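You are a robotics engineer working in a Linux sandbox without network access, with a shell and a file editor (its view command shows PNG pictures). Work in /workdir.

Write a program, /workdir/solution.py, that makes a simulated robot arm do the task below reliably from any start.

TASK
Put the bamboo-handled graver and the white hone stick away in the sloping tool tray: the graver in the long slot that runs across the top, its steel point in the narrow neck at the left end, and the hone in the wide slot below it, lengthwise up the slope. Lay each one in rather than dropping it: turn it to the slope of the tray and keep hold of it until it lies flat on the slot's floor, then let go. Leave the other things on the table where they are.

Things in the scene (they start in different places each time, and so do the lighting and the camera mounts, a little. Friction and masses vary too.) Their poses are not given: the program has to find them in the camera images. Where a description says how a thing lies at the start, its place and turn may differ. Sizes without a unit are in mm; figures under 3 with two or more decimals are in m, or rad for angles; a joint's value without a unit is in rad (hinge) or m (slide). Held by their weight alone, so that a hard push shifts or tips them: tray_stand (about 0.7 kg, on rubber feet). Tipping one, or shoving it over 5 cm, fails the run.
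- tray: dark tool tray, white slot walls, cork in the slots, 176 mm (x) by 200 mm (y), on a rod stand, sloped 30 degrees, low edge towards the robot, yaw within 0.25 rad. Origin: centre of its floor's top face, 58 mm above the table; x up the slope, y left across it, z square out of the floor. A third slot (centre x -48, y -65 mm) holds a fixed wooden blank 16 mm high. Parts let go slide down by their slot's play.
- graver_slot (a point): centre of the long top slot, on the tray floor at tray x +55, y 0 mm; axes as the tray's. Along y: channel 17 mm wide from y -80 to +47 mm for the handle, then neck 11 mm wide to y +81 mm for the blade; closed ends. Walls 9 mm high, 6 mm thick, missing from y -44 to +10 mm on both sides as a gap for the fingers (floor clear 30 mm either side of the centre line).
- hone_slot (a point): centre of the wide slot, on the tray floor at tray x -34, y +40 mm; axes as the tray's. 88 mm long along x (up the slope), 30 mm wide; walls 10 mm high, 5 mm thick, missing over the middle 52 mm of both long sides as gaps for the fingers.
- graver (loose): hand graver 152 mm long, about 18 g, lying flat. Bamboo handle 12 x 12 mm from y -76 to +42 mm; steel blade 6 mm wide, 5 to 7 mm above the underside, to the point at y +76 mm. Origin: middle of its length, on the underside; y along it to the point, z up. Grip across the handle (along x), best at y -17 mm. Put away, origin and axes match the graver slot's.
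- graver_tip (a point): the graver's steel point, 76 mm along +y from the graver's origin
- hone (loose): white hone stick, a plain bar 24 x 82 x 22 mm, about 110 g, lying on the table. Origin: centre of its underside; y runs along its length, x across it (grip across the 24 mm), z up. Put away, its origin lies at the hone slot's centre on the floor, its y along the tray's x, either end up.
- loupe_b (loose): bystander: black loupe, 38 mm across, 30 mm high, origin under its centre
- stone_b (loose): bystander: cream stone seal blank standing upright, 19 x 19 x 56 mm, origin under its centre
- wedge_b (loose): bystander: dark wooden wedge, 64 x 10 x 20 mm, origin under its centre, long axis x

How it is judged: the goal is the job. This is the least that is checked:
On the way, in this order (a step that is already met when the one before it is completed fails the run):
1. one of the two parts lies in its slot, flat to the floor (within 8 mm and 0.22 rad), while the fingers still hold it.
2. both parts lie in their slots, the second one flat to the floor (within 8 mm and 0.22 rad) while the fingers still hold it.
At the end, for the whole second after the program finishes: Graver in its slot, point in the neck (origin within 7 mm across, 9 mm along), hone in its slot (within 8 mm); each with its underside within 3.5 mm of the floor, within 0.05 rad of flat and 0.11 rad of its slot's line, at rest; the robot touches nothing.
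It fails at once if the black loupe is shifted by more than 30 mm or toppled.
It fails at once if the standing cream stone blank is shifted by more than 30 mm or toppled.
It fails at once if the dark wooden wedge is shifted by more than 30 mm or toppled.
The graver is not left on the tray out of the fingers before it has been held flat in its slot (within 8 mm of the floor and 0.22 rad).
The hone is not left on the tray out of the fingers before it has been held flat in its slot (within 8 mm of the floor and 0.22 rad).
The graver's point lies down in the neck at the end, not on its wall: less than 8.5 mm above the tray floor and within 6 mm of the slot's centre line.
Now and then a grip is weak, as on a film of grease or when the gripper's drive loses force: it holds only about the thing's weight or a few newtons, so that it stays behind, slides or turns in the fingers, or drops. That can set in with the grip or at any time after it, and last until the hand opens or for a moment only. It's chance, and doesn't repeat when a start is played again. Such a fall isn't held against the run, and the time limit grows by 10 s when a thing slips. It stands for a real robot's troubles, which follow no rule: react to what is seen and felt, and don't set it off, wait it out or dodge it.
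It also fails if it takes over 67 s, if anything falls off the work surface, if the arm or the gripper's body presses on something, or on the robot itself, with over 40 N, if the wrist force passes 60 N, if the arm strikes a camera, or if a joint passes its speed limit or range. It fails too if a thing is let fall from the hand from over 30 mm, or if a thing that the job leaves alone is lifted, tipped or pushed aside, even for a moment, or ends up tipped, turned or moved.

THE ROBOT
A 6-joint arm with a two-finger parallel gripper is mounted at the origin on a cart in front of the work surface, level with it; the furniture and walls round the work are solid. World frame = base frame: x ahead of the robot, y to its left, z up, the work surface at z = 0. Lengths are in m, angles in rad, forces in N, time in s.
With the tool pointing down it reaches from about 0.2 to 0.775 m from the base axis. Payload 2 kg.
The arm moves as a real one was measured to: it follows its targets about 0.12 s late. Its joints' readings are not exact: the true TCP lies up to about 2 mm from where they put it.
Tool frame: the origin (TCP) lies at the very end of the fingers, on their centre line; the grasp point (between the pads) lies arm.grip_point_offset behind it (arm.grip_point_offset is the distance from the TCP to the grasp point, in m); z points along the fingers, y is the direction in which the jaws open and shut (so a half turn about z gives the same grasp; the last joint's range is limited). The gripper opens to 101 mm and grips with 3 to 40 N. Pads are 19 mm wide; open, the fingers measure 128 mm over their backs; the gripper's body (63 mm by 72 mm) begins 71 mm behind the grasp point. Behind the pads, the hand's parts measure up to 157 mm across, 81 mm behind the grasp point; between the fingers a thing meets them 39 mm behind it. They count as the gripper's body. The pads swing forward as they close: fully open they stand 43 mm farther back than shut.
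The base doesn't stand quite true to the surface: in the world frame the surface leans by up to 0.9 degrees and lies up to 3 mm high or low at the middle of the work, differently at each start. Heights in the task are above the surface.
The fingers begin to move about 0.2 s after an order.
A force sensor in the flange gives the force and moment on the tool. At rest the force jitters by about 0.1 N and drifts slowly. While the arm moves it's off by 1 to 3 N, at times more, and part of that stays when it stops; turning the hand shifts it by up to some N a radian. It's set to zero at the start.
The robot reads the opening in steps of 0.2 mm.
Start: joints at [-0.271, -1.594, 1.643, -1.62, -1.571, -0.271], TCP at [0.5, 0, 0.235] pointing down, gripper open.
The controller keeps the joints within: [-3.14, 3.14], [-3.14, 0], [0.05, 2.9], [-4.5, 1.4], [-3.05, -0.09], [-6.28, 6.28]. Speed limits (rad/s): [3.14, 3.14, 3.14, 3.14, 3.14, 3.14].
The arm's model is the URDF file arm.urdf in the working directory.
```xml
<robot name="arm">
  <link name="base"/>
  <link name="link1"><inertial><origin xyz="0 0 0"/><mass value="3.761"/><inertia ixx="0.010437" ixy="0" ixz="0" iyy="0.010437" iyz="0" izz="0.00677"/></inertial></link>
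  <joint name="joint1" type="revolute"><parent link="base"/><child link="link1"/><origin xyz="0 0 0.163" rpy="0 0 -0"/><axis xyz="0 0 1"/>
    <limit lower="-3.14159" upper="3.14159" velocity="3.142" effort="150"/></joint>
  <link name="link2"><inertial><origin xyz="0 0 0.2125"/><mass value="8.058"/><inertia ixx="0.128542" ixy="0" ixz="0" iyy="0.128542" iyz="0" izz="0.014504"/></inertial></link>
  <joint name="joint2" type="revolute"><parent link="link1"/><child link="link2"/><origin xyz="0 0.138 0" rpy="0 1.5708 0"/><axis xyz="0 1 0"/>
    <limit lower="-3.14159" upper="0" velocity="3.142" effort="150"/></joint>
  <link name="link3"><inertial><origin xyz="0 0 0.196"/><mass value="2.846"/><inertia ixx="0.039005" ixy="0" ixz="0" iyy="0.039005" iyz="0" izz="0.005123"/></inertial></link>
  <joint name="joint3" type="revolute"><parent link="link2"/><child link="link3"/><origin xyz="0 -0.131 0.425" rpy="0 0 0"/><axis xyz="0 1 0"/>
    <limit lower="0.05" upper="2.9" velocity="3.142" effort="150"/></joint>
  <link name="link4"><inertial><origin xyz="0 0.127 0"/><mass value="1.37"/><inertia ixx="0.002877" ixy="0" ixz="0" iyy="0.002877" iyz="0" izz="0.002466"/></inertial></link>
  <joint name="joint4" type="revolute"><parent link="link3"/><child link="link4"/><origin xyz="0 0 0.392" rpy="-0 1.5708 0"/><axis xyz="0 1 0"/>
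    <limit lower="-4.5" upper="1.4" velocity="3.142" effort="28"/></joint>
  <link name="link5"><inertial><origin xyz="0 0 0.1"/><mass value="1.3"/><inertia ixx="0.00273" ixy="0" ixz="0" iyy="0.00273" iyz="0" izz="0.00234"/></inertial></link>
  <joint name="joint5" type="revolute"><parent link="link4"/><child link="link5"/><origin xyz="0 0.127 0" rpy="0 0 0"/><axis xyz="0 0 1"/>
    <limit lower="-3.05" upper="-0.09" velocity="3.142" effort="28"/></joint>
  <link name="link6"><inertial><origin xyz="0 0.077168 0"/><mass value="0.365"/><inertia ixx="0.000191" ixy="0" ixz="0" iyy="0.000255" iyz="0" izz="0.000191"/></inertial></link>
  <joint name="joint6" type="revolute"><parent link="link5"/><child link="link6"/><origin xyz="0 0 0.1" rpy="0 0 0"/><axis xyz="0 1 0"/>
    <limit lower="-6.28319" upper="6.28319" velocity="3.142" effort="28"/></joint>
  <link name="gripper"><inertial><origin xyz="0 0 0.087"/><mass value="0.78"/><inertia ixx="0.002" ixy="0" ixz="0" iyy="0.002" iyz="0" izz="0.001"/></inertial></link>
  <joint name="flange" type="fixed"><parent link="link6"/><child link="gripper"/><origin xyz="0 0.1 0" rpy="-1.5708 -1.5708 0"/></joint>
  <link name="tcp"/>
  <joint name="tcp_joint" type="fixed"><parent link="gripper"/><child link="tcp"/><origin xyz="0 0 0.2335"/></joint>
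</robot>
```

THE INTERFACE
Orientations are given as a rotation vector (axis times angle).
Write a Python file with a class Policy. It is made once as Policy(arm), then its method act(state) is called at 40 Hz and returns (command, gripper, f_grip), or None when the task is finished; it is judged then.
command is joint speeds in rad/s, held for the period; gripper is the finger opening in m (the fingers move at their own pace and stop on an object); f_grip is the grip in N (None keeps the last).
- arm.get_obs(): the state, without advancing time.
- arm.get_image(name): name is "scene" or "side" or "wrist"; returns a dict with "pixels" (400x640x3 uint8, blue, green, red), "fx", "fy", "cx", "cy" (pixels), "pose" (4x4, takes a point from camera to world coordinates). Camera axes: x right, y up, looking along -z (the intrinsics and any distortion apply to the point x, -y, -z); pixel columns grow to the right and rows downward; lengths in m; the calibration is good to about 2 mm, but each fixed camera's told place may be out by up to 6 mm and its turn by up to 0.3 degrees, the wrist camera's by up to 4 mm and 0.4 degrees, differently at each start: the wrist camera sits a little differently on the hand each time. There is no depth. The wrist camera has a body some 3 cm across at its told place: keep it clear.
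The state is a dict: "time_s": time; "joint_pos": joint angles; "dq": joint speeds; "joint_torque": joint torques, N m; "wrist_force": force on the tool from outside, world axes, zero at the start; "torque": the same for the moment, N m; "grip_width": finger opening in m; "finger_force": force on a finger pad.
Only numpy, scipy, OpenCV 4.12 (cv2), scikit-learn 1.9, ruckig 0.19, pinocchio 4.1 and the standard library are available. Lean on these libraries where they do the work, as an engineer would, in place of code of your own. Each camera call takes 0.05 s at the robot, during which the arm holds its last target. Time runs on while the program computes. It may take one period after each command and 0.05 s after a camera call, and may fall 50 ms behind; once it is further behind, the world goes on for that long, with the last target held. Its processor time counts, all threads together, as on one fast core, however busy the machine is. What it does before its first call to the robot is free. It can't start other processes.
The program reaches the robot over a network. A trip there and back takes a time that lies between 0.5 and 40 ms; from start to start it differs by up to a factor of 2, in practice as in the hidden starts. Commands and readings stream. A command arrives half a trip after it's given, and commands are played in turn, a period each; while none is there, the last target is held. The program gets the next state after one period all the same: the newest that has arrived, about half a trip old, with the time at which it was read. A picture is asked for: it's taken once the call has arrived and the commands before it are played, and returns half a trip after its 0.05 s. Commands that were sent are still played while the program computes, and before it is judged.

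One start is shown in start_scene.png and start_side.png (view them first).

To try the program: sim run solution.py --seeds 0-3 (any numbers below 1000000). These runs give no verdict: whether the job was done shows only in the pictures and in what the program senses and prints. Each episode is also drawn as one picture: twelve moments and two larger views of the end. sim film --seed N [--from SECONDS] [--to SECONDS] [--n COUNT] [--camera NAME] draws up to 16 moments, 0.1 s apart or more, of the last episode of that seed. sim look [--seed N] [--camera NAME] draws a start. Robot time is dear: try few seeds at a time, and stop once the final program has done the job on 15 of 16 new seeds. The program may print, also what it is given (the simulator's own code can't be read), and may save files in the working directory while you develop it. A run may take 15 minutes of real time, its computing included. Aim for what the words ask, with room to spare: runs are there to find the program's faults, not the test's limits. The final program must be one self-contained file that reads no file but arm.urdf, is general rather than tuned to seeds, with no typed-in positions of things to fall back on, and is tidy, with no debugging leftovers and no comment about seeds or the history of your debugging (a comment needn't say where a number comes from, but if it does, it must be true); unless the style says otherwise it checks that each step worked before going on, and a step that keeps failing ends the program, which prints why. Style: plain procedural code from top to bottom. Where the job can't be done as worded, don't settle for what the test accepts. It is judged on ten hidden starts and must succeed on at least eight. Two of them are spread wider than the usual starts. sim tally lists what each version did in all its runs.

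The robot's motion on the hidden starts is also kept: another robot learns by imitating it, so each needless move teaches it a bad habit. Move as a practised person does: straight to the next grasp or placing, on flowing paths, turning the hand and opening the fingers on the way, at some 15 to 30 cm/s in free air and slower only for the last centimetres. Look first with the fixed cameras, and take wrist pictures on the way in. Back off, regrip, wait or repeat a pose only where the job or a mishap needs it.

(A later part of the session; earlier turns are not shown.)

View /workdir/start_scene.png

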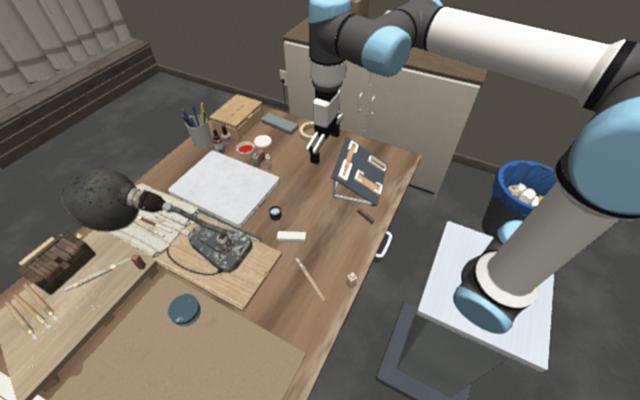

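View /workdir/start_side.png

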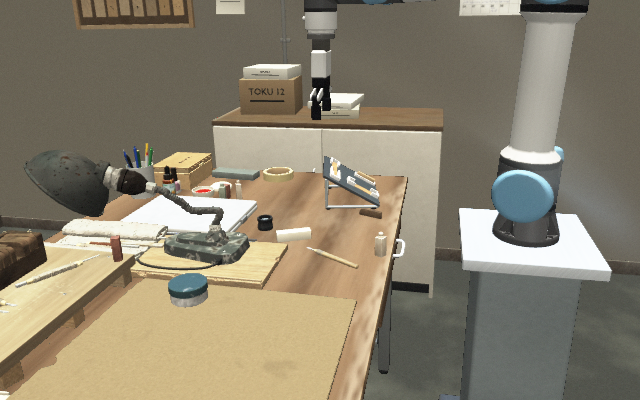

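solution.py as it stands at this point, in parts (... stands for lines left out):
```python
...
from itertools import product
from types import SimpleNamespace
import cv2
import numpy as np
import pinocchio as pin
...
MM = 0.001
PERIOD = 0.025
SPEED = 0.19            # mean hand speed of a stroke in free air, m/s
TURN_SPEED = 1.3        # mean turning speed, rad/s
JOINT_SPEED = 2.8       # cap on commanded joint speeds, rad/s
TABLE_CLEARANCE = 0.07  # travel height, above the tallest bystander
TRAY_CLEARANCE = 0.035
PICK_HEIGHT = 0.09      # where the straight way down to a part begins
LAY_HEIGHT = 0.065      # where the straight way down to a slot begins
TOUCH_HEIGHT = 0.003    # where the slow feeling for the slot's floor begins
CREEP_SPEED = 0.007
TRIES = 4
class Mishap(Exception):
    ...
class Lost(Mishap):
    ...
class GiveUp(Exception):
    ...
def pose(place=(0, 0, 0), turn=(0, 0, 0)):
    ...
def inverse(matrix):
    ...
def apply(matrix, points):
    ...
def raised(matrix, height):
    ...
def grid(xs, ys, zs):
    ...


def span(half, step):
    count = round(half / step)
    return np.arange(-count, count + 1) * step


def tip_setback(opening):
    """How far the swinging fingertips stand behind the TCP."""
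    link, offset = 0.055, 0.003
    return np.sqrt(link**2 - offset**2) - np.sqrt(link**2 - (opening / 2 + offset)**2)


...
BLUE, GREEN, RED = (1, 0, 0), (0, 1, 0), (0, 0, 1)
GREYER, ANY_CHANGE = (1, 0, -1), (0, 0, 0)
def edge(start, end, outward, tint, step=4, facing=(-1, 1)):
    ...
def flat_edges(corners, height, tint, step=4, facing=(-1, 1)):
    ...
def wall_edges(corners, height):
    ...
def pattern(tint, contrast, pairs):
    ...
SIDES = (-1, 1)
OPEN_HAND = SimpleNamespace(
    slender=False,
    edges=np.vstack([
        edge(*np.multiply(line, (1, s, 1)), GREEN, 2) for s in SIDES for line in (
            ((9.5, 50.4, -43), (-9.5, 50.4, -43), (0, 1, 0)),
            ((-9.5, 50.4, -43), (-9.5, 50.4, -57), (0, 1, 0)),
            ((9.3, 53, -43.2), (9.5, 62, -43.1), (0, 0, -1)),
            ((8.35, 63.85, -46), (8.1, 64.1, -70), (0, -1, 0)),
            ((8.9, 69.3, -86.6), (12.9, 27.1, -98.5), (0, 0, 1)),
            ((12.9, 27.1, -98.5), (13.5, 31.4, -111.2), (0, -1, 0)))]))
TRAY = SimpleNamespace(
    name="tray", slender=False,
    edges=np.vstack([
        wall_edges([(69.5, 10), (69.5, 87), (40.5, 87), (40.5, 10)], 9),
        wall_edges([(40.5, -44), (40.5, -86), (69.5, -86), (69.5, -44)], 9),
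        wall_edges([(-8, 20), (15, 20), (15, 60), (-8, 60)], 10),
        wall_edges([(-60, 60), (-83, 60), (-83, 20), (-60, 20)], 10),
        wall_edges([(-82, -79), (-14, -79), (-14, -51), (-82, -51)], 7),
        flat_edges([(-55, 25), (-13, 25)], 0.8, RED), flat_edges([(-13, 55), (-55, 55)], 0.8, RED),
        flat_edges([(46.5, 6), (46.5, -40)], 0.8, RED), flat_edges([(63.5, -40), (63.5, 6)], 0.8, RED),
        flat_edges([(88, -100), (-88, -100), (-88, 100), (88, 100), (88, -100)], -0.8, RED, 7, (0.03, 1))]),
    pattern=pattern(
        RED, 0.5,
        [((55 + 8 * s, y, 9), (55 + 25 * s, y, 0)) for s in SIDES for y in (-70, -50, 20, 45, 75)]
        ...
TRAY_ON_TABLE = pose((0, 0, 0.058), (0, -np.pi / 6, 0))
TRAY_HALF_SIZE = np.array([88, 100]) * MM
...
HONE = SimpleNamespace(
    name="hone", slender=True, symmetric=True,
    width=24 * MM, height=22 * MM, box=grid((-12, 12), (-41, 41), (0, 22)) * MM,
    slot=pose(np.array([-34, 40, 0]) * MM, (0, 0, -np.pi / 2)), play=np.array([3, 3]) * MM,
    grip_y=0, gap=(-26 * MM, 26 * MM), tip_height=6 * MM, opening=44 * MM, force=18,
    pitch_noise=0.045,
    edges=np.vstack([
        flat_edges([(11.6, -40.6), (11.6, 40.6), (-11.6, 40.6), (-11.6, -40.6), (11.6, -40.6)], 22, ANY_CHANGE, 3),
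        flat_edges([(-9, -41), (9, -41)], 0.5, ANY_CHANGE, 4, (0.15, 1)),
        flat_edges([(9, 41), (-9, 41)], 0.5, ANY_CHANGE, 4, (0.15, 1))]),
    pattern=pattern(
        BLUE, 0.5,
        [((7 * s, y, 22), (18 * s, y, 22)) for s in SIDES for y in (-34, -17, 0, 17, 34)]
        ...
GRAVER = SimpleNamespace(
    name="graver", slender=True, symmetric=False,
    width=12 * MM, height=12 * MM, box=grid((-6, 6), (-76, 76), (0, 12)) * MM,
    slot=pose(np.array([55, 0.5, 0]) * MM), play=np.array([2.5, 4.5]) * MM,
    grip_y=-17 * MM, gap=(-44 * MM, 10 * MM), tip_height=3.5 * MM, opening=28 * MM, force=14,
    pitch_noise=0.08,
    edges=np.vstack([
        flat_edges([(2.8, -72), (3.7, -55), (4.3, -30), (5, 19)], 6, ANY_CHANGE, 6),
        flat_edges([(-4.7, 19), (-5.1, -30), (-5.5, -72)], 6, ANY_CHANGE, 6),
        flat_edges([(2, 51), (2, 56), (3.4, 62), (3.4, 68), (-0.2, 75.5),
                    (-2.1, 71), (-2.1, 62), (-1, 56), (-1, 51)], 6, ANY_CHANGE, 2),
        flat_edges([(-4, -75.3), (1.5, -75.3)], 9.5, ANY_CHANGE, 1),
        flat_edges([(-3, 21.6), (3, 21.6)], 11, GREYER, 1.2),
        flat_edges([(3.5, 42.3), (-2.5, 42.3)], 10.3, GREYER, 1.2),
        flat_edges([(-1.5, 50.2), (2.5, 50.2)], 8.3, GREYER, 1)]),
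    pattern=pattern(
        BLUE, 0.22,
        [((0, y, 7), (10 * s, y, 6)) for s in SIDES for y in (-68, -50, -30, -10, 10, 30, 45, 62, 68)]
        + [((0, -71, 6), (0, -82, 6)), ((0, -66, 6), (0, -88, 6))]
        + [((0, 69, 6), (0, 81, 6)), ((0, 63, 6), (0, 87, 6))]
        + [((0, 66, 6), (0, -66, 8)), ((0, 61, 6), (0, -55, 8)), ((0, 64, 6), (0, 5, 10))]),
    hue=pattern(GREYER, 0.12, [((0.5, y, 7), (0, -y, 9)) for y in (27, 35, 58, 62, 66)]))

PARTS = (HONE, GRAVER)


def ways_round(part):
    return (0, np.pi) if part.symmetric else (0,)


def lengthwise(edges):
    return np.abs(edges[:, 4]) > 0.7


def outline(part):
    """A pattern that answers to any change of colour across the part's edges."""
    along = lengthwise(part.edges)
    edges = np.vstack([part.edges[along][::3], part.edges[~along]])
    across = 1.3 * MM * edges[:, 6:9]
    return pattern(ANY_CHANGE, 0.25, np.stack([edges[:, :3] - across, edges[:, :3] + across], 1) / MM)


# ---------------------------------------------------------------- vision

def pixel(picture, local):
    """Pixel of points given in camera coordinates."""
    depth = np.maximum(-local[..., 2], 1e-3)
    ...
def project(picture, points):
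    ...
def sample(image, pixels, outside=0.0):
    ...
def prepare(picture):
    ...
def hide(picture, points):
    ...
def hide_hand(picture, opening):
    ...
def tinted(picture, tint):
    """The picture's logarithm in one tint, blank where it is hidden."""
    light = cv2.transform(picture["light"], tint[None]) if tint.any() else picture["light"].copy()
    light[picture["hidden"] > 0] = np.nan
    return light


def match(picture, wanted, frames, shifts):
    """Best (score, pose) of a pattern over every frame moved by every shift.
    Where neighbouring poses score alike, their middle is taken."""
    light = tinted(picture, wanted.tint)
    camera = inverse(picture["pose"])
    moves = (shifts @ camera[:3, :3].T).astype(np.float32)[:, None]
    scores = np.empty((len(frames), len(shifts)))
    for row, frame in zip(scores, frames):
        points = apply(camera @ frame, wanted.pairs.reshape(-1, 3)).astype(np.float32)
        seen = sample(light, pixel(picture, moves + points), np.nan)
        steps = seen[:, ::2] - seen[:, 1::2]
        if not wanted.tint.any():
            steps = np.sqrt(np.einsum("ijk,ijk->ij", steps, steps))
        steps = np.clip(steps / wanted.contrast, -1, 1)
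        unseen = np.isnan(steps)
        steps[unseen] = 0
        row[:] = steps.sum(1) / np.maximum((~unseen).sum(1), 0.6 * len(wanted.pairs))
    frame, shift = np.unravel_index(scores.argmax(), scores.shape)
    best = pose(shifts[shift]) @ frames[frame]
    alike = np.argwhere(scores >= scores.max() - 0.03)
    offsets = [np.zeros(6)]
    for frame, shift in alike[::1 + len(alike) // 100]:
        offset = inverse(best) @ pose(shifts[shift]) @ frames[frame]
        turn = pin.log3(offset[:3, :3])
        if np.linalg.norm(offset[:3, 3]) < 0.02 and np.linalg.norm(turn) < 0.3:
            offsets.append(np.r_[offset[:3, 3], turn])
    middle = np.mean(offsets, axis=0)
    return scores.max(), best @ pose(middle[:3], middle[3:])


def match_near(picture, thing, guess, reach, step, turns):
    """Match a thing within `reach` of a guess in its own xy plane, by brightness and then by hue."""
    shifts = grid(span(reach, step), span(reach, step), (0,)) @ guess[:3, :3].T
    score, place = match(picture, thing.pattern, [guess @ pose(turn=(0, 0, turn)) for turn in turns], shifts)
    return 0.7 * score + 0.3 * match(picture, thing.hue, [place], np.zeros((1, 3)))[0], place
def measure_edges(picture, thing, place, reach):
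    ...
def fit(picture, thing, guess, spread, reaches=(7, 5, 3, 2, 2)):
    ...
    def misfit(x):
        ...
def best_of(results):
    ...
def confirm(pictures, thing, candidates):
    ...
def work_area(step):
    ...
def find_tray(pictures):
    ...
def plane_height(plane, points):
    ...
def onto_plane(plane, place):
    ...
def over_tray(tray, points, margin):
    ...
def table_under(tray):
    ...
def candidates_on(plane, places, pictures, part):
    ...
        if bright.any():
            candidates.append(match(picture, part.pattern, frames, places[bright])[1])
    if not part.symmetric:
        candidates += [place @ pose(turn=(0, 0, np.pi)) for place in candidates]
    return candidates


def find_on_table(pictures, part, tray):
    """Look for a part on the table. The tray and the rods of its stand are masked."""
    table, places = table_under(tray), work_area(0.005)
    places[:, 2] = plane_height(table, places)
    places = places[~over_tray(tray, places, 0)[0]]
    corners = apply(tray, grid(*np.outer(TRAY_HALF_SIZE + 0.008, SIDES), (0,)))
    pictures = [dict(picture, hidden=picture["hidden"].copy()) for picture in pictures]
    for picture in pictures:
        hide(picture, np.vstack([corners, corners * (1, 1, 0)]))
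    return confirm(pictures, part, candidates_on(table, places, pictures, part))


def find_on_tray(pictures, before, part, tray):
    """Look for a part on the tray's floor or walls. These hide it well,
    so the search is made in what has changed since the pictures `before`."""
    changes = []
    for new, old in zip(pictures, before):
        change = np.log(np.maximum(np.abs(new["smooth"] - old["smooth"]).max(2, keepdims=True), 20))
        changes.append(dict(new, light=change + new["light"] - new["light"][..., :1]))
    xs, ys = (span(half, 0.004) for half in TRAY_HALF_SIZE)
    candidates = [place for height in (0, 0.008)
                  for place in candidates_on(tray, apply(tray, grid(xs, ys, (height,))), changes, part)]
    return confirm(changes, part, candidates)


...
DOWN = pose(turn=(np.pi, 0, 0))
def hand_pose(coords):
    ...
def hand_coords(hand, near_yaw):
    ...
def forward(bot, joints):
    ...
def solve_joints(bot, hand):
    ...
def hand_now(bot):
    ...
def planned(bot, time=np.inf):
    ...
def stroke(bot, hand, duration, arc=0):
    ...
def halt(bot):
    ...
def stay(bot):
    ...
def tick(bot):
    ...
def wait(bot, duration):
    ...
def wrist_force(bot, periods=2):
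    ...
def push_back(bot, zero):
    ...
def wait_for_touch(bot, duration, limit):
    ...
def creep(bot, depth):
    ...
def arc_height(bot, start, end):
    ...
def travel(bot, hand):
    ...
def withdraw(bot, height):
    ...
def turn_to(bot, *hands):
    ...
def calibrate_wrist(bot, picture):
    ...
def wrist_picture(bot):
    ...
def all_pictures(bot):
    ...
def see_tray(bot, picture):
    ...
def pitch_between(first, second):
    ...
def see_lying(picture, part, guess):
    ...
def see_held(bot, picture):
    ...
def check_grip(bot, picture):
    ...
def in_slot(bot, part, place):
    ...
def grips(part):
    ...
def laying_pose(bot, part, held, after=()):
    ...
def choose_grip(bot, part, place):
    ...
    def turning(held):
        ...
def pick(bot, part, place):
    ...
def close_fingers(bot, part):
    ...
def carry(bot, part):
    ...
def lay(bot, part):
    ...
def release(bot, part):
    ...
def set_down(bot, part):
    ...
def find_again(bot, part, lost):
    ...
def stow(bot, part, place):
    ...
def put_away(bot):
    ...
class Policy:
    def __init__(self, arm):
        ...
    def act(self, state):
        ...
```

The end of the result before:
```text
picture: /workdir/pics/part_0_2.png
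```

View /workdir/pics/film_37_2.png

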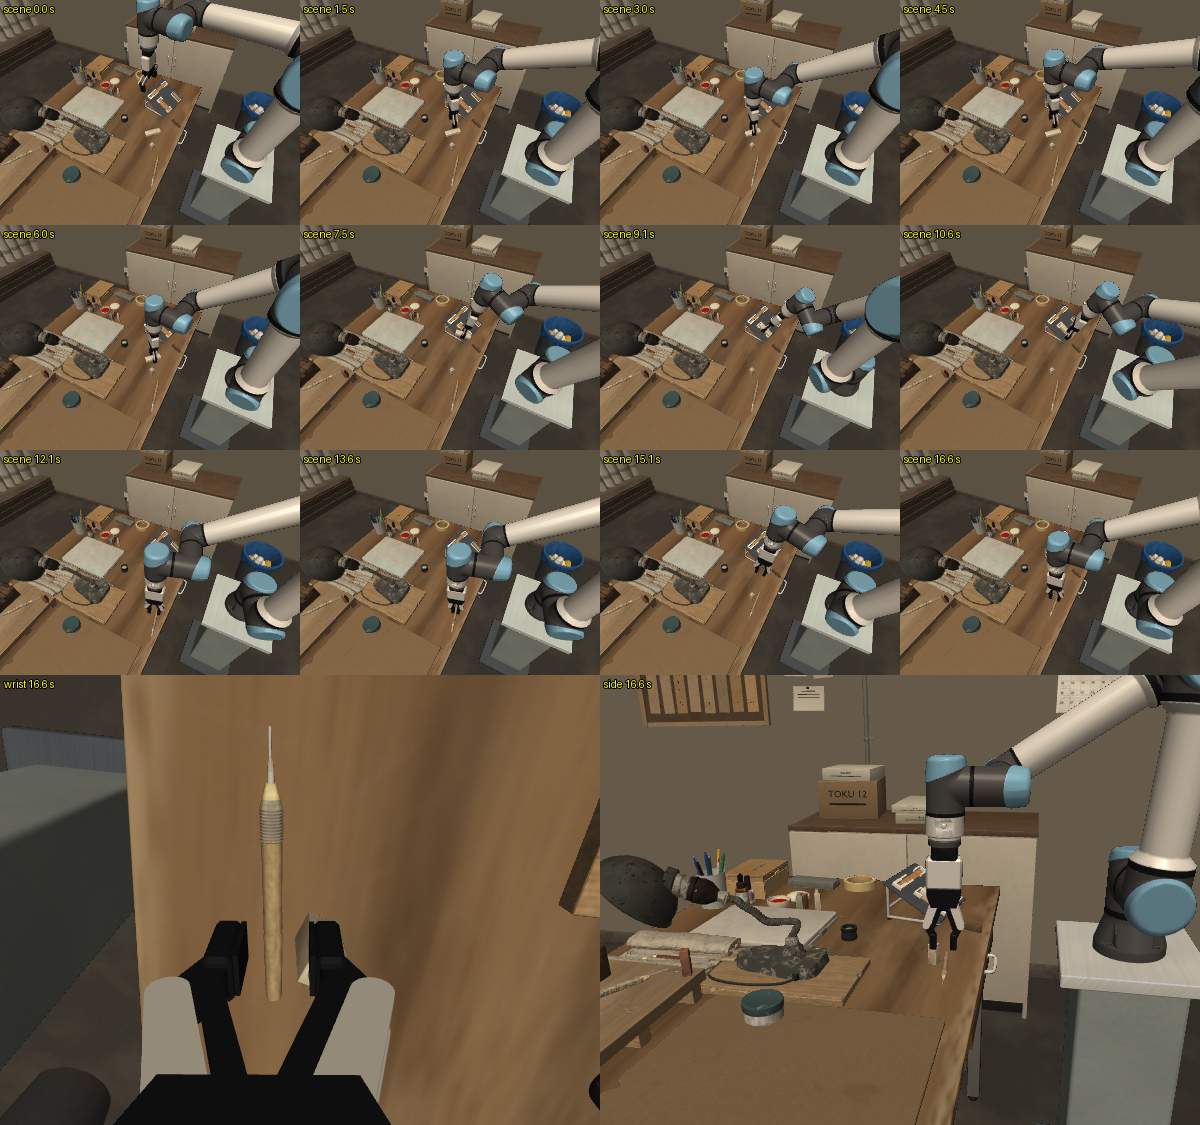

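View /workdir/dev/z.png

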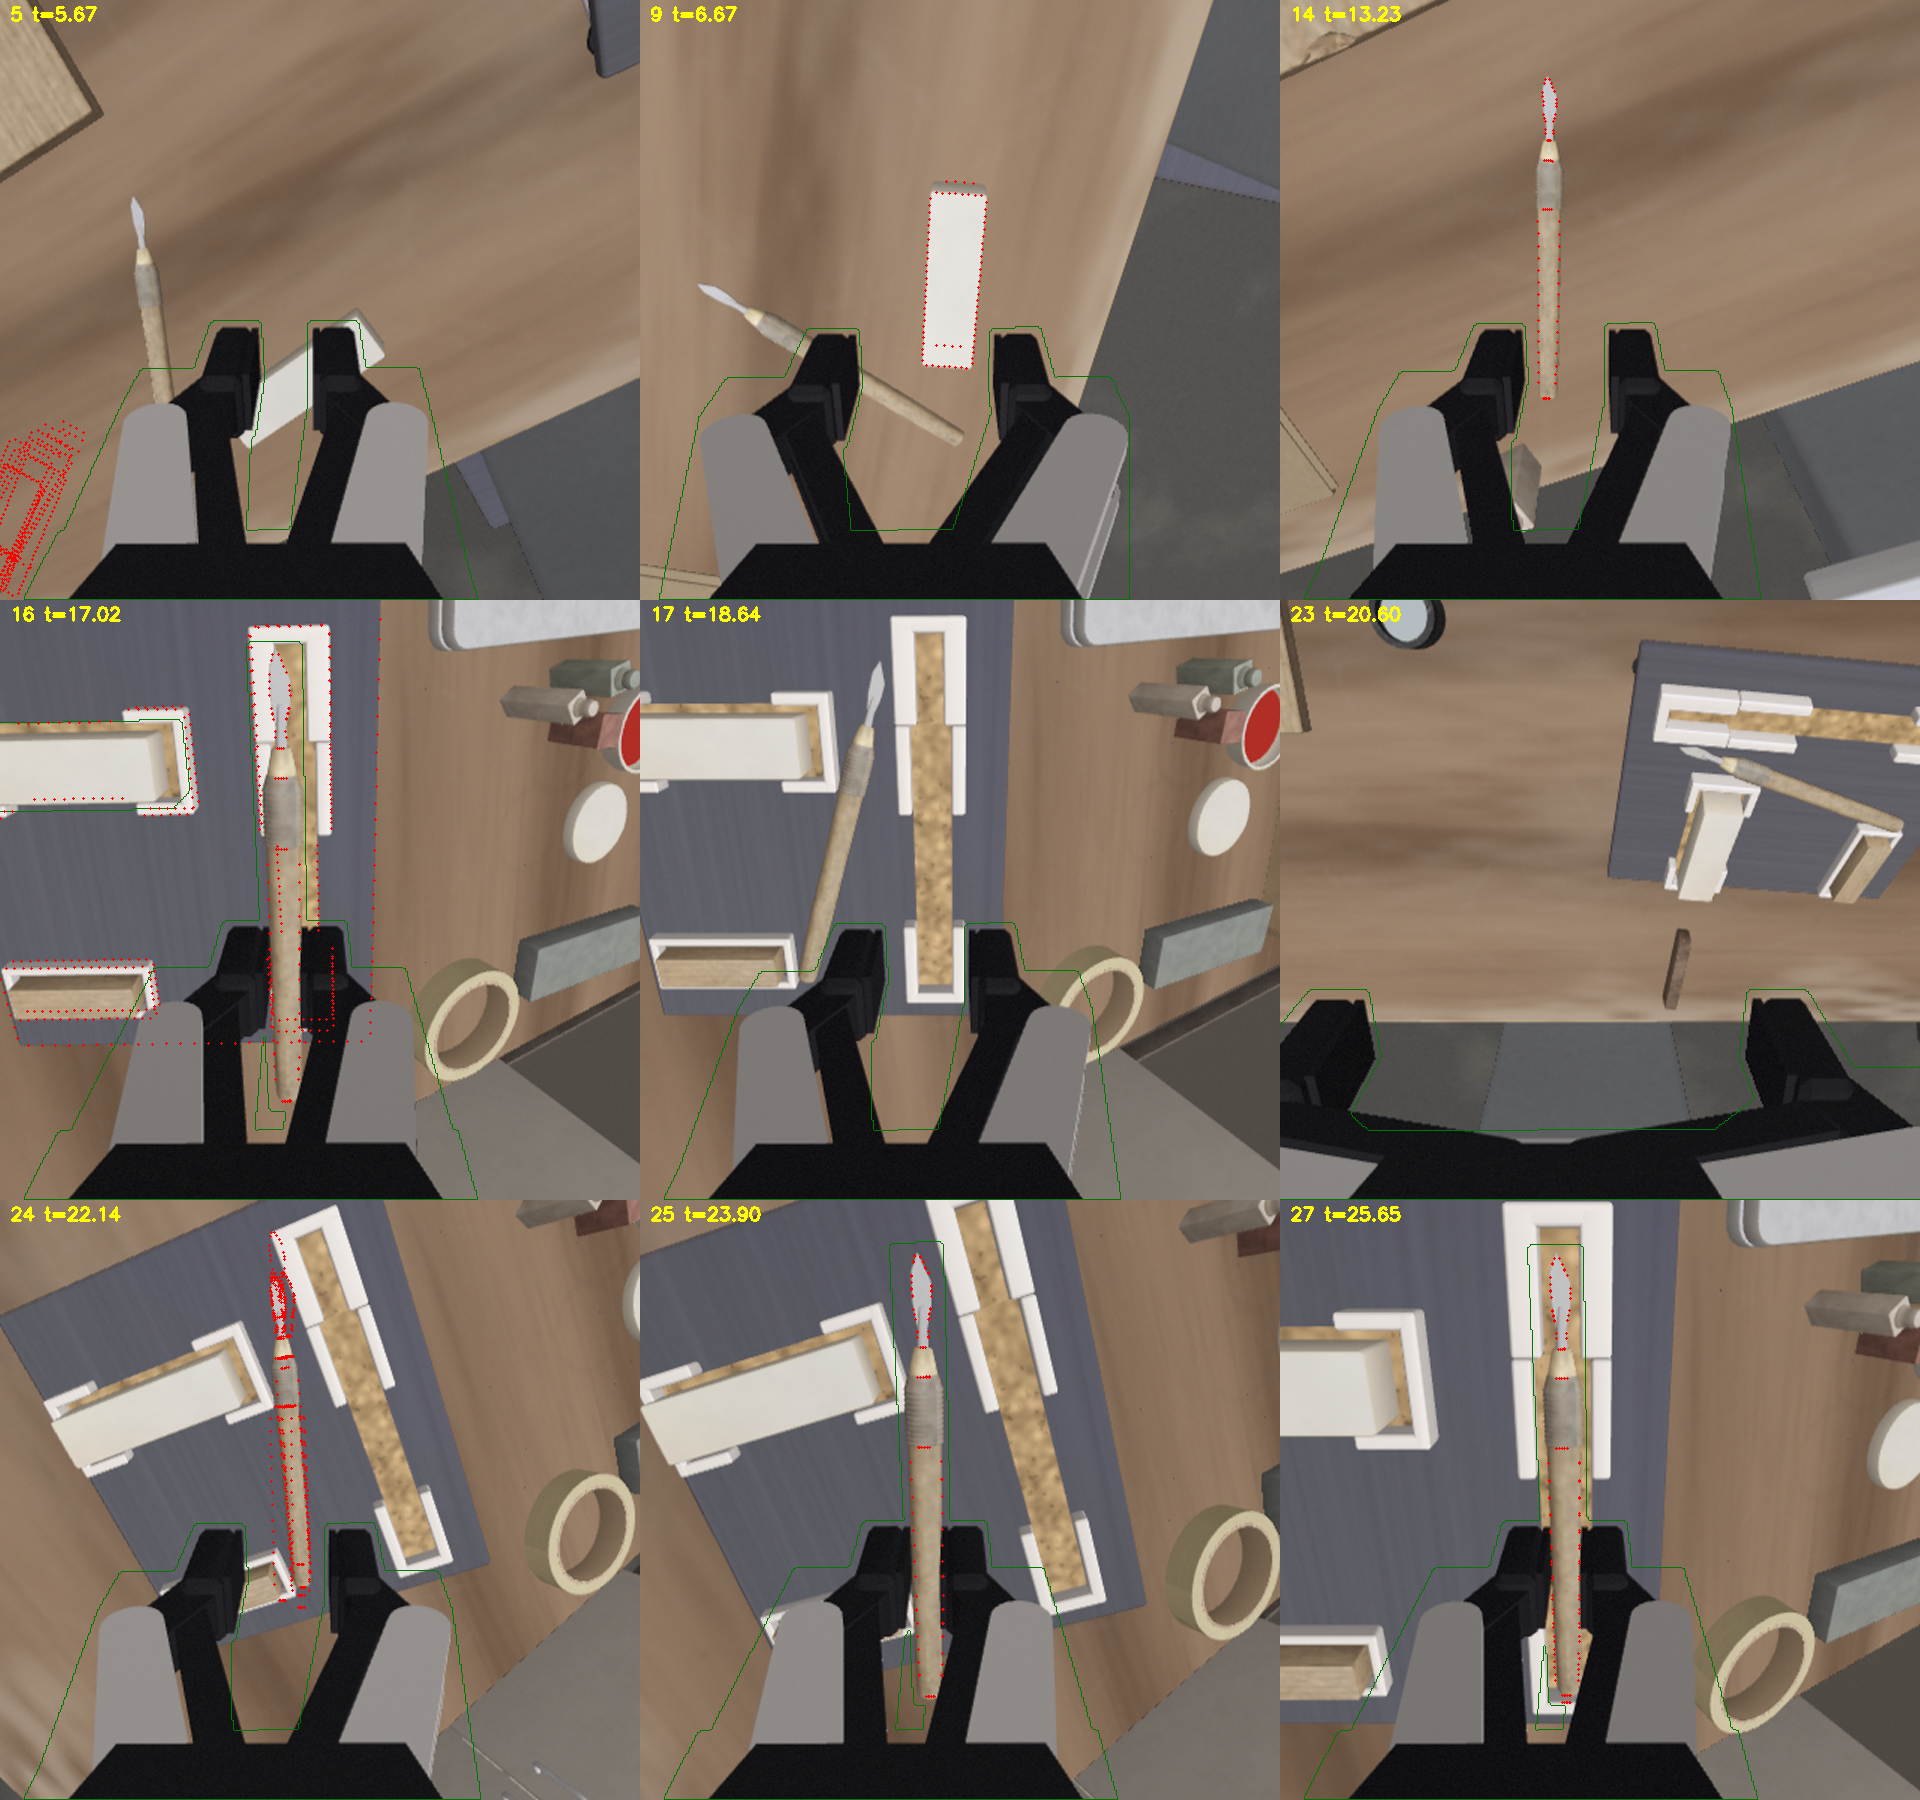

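```bash
cd /workdir; cat > dev/t4.py <<'E'
import sys,pickle,time,glob;sys.path.insert(0,'.')
from solution import *
np.set_printoptions(precision=0,suppress=True,linewidth=170)
m0=np.load('dev/mount0.npy');O=[]
for i in range(19):
    d=pickle.load(open(f'dev/s{i}.pkl','rb'));P=[prepare(d[n]) for n in('scene','side','wrist')];w=P[2]
    w['hand']=w['pose']@inverse(m0)
    q,H=fit(w,OPEN_HAND,w['hand'],[.003]*3+[.004]*3,(18,12,8,4,3,2));w['pose']=w['hand']@inverse(H)@w['pose'];hide_hand(w,.1008)
    T=find_tray(P);T=fit(w, TRAY, T, [0.008] * 3 + [0.01, 0.01, 0.05], (10, 7, 5, 3, 2, 2))[1]
    X=[find_on_table(P,p,T)[1] for p in PARTS]
    xs,ys=np.arange(.66,.28,-.002),np.arange(.42,-.2,-.002)
    G=np.stack(np.meshgrid(xs,ys,indexing='ij'),-1);odd=[]
    for p in P:
        base=sample(p['light'],project(p,np.dstack([G,0*G[...,:1]])),np.nan);wood=np.nanmedian(base.reshape(-1,3),0)
        D=p['light']-wood;o=np.maximum(np.abs(D[...,0]-D[...,2])/.12,np.abs(D[...,1])/.4);o[p['hidden']>0]=9;odd.append(o)
    maps=[]
    for z in(.008,.04):
        maps.append(np.min([sample(cv2.dilate(o,np.ones((3,3))),project(p,np.dstack([G,0*G[...,:1]+z])),9) for o,p in zip(odd,P)],0))
    im=np.dstack([maps[0]*0,np.clip(maps[0],0,2)*127,(np.minimum(maps[0],maps[1])>1)*255]).astype('u1')
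    for part,x in zip(PARTS,X):
        h=x@inverse(grips(part)[0]);c=apply(h,np.array([[-13,-1,0],[13,-1,0],[13,1,0],[-13,1,0]])*[MM,part.opening/2+.028,0])
        cv2.polylines(im,[np.int32(np.c_[(.42-c[:,1])/.002,(.66-c[:,0])/.002])],True,(255,100,0))
    O.append(cv2.resize(im,None,fx=1.5,fy=1.5))
O.append(O[0]*0);cv2.imwrite('dev/z.png',np.vstack([np.hstack(O[4*k:4*k+4]) for k in range(5)]))
E
python dev/t4.py
```

View /workdir/dev/z.png

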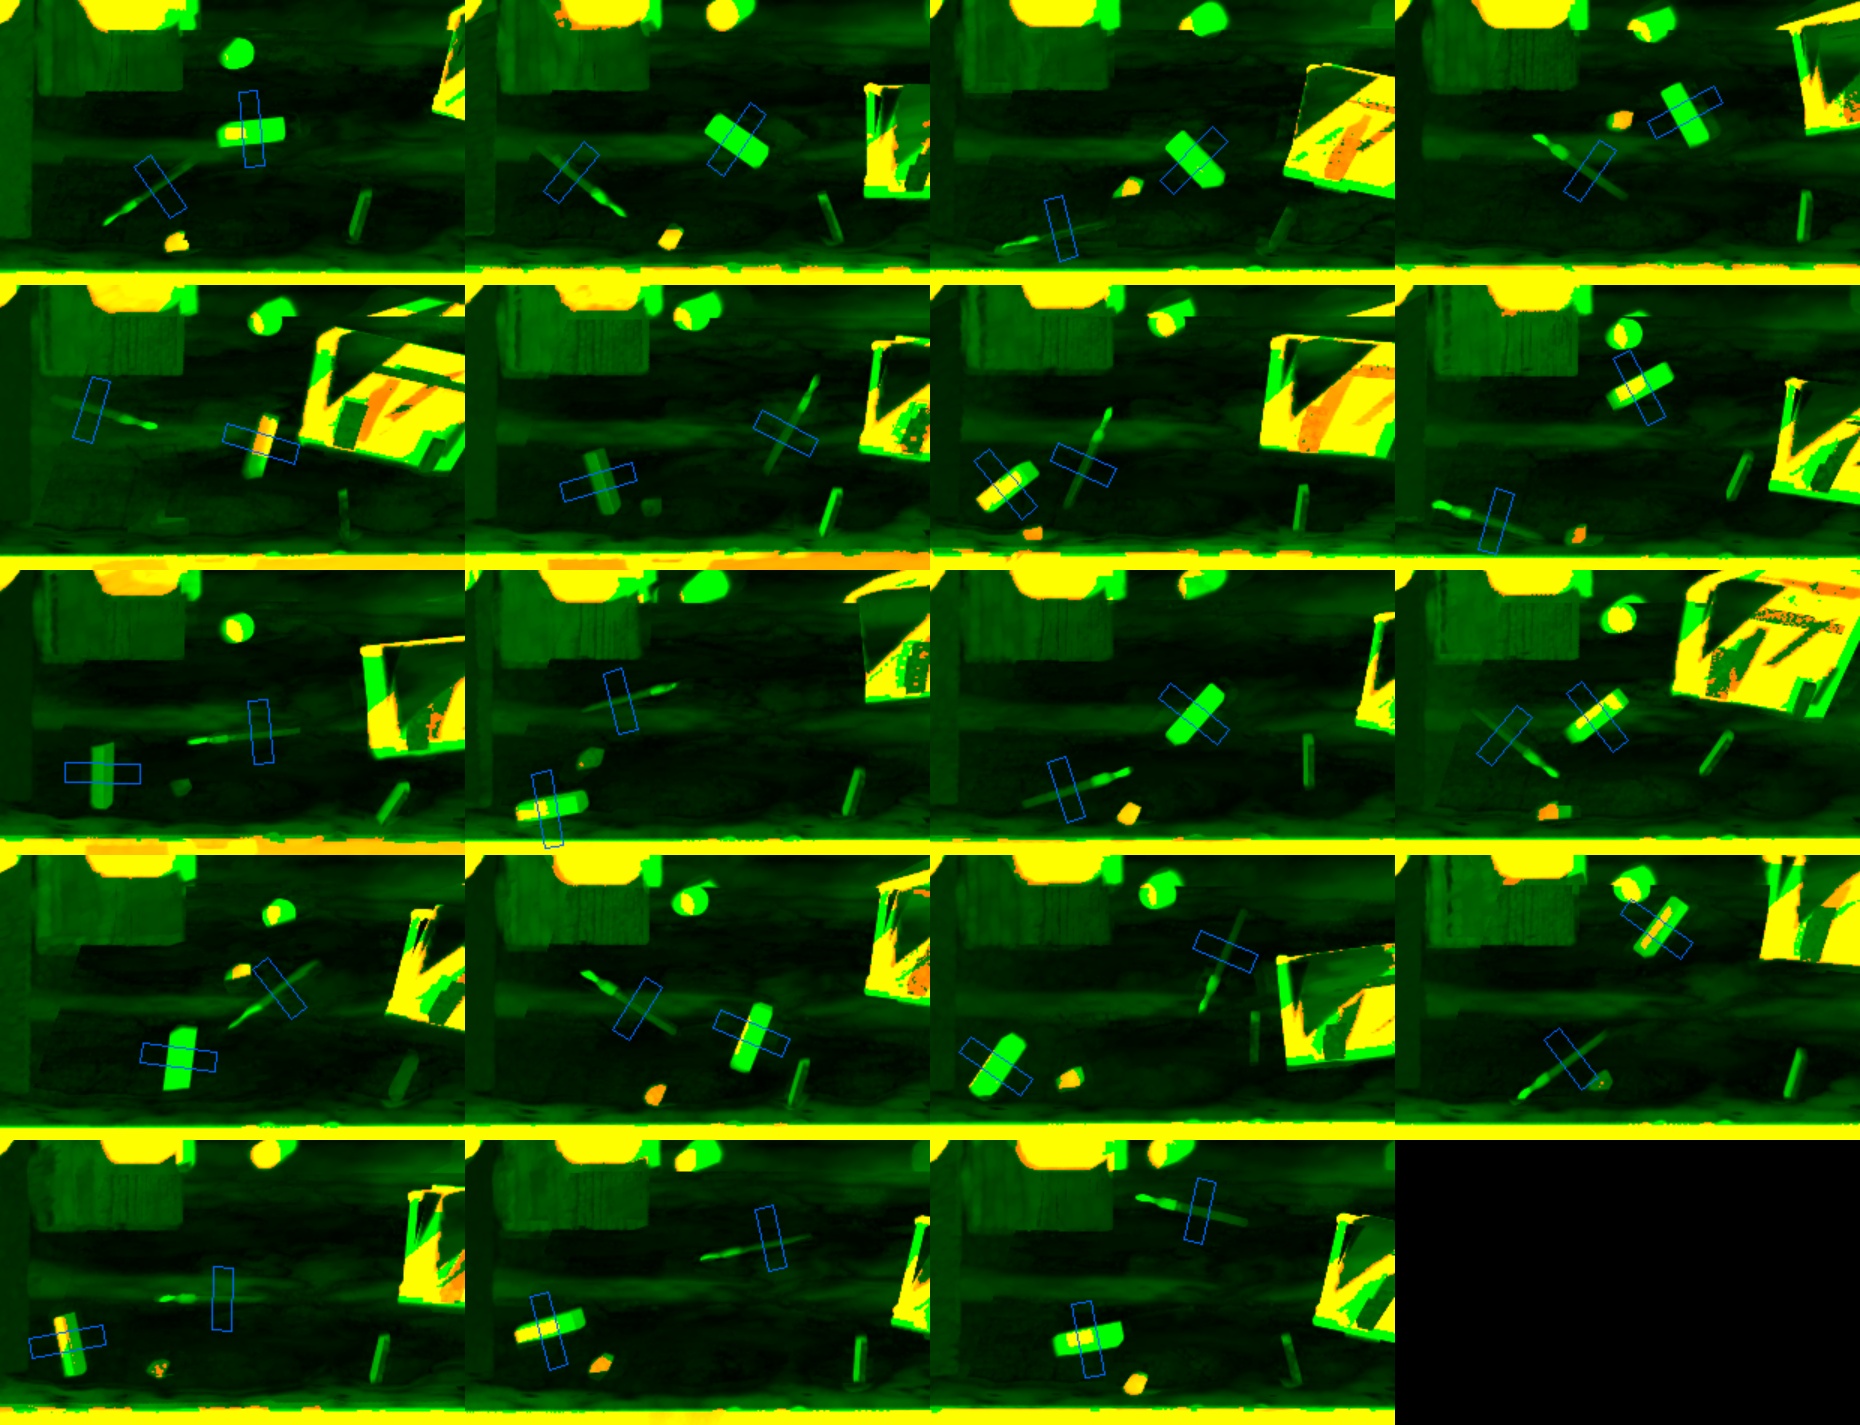

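```bash
cd /workdir; python - <<'E'
s=open('solution.py').read()
def rep(a,b,n=1):
    global s
    assert s.count(a)>=1,a
    s=s.replace(a,b)
rep('''PARTS = (HONE, GRAVER)
''','''PARTS = (HONE, GRAVER)

# `body` is points of a bystander's surface; `turns` are the turns its pattern is tried in.
BYSTANDERS = (
    SimpleNamespace(
        name="stone", body=np.vstack([ring(13.5, z) for z in (20, 38, 56)]) * MM, turns=span(1.2, 0.8),
        pattern=pattern((2, 0, -1.3), 0.3,
                        [((4 * s, 0, z), (19 * s, 0, z)) for s in SIDES for z in (6, 18, 30, 42)]
                        + [((0, 0, 47), (19 * s, 0, 47)) for s in SIDES])),
    SimpleNamespace(
        name="loupe", body=ring(19, 30) * MM, turns=span(1.2, 0.8),
        pattern=pattern(RED, 0.9, [((27 * s, 0, z), (16 * s, 0, z)) for s in SIDES for z in (5, 12, 20)]
                        + [((27 * s, 0, 5), (0, 0, 3)) for s in SIDES])),
    SimpleNamespace(
        name="wedge", body=grid(span(32, 8), (-5, 5), (20,)) * MM, turns=span(1.5, 0.2),
        pattern=pattern(RED, 0.35, [((x, 18 * s, 8), (x, 0, 8)) for s in SIDES for x in (-24, -8, 8, 24)]
                        + [((44 * s, 0, 8), (24 * s, 0, 8)) for s in SIDES])))
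''')
rep('''def tip_setback''','''def ring(radius, height):
    angles = np.arange(16) * np.pi / 8
    return np.stack([radius * np.cos(angles), radius * np.sin(angles), np.full(16, height)], 1)


def tip_setback''')
rep('''def match(picture, wanted, frames, shifts):
    """Best (score, pose) of a pattern over every frame moved by every shift.
    Where neighbouring poses score alike, their middle is taken."""
''','''def pattern_scores(picture, wanted, frames, shifts):
    """How well a pattern fits (at best 1) in every frame moved by every shift."""
''')
rep('''    frame, shift = np.unravel_index(scores.argmax(), scores.shape)
''','''    return scores


def match(picture, wanted, frames, shifts):
    """The best (score, pose) of a pattern. Where neighbouring poses score alike, their middle is taken."""
    scores = pattern_scores(picture, wanted, frames, shifts)
    frame, shift = np.unravel_index(scores.argmax(), scores.shape)
''')
a=s.index('def find_on_table');b=s.index('def find_on_tray')
s=s[:a]+'''def table_view(pictures, tray):
    """The pictures with the tray and its stand masked, and the places on the table beside it."""
    corners = apply(tray, grid(*np.outer(TRAY_HALF_SIZE + 0.008, SIDES), (0,)))
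    pictures = [dict(picture, hidden=picture["hidden"].copy()) for picture in pictures]
    for picture in pictures:
        hide(picture, np.vstack([corners, corners * (1, 1, 0)]))
    places = work_area(0.005)
    places[:, 2] = plane_height(table_under(tray), places)
    return pictures, places[~over_tray(tray, places, 0)[0]]


def find_on_table(pictures, part, tray):
    pictures, places = table_view(pictures, tray)
    return confirm(pictures, part, candidates_on(table_under(tray), places, pictures, part))


def find_bystanders(pictures, tray, part_places):
    """Surface points of the loose things that the hand must keep clear of."""
    pictures, places = table_view(pictures, tray)
    for picture, (part, place) in product(pictures, zip(PARTS, part_places)):
        hide(picture, apply(place, part.box * 1.1))
    places = places[(places[:, 0] < 0.66) & (np.abs(places[:, 1]) < 0.42)]
    bodies = []
    for thing in BYSTANDERS:
        frames = [pose(turn=(0, 0, turn)) for turn in thing.turns]
        scores = [pattern_scores(picture, thing.pattern, frames, places) for picture in pictures]
        total = sum(score.max(0) for score in scores)
        near = np.linalg.norm(places - places[total.argmax()], axis=1) < 0.012
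        middle = places[near & (total > total.max() - 0.15)].mean(0)
        frame = frames[sum(scores)[:, total.argmax()].argmax()]
        bodies.append(apply(pose(middle) @ frame, thing.body))
        far = np.linalg.norm(places - middle, axis=1) > 0.05; print(thing.name, total.max().round(2), total[far].max().round(2), end=' ') #DBG
    return np.vstack(bodies)


'''+s[b:]
open('solution.py','w').write(s)
E
cat > dev/t5.py <<'E'
import sys,pickle,time,glob;sys.path.insert(0,'.')
from solution import *
m0=np.load('dev/mount0.npy');O=[]
for i in range(19):
    d=pickle.load(open(f'dev/s{i}.pkl','rb'));P=[prepare(d[n]) for n in('scene','side','wrist')];w=P[2]
    w['hand']=w['pose']@inverse(m0)
    q,H=fit(w,OPEN_HAND,w['hand'],[.003]*3+[.004]*3,(18,12,8,4,3,2));w['pose']=w['hand']@inverse(H)@w['pose'];hide_hand(w,.1008)
    T=find_tray(P);T=fit(w, TRAY, T, [0.008] * 3 + [0.01, 0.01, 0.05], (10, 7, 5, 3, 2, 2))[1]
    X=[find_on_table(P,p,T)[1] for p in PARTS];t=time.time()
    B=find_bystanders(P,T,X);print(i,round(time.time()-t,2));im=w['pixels'].copy()
    for u in project(w,B):cv2.circle(im,tuple(np.round(u).astype(int)),0,(0,0,255),-1)
    O.append(im[:310,20:480])
O.append(O[0]*0);cv2.imwrite('dev/z.png',np.vstack([np.hstack(O[4*k:4*k+4]) for k in range(5)]))
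E
python dev/t5.py
```

View /workdir/dev/z.png

```text
stone 2.17 2.09 loupe 2.0 1.1 wedge 2.39 2.2 0 0.33
stone 2.75 1.84 loupe 1.68 1.43 wedge 2.53 2.22 1 0.28
stone 2.75 1.93 loupe 1.9 1.16 wedge 2.04 1.97 2 0.26
stone 2.64 2.09 loupe 1.98 1.17 wedge 2.52 2.19 3 0.28
stone 2.2 1.88 loupe 1.89 1.16 wedge 2.31 2.12 4 0.26
stone 2.03 1.97 loupe 2.36 1.41 wedge 2.82 2.33 5 0.27
stone 2.14 2.1 loupe 1.99 1.48 wedge 2.74 2.13 6 0.27
stone 1.91 1.84 loupe 1.93 1.19 wedge 2.51 2.43 7 0.27
stone 2.12 1.79 loupe 2.16 1.25 wedge 2.61 2.15 8 0.27
stone 2.68 1.82 loupe 1.54 1.04 wedge 2.29 2.08 9 0.27
stone 2.8 1.98 loupe 1.23 1.18 wedge 2.43 2.27 10 0.27
stone 1.88 1.87 loupe 2.13 1.4 wedge 2.9 2.32 11 0.27
stone 2.77 1.99 loupe 1.48 1.16 wedge 1.9 1.79 12 0.27
stone 2.35 2.33 loupe 2.14 1.23 wedge 2.53 2.15 13 0.27
stone 2.95 2.19 loupe 1.69 1.37 wedge 2.12 2.11 14 0.28
stone 2.03 1.89 loupe 1.8 1.43 wedge 2.43 2.25 15 0.29
stone 2.55 2.0 loupe 1.5 1.43 wedge 2.37 2.2 16 0.27
stone 2.71 1.73 loupe 1.44 1.25 wedge 2.62 2.33 17 0.3
stone 2.7 1.9 loupe 1.64 1.32 wedge 2.38 2.26 18 0.27
```

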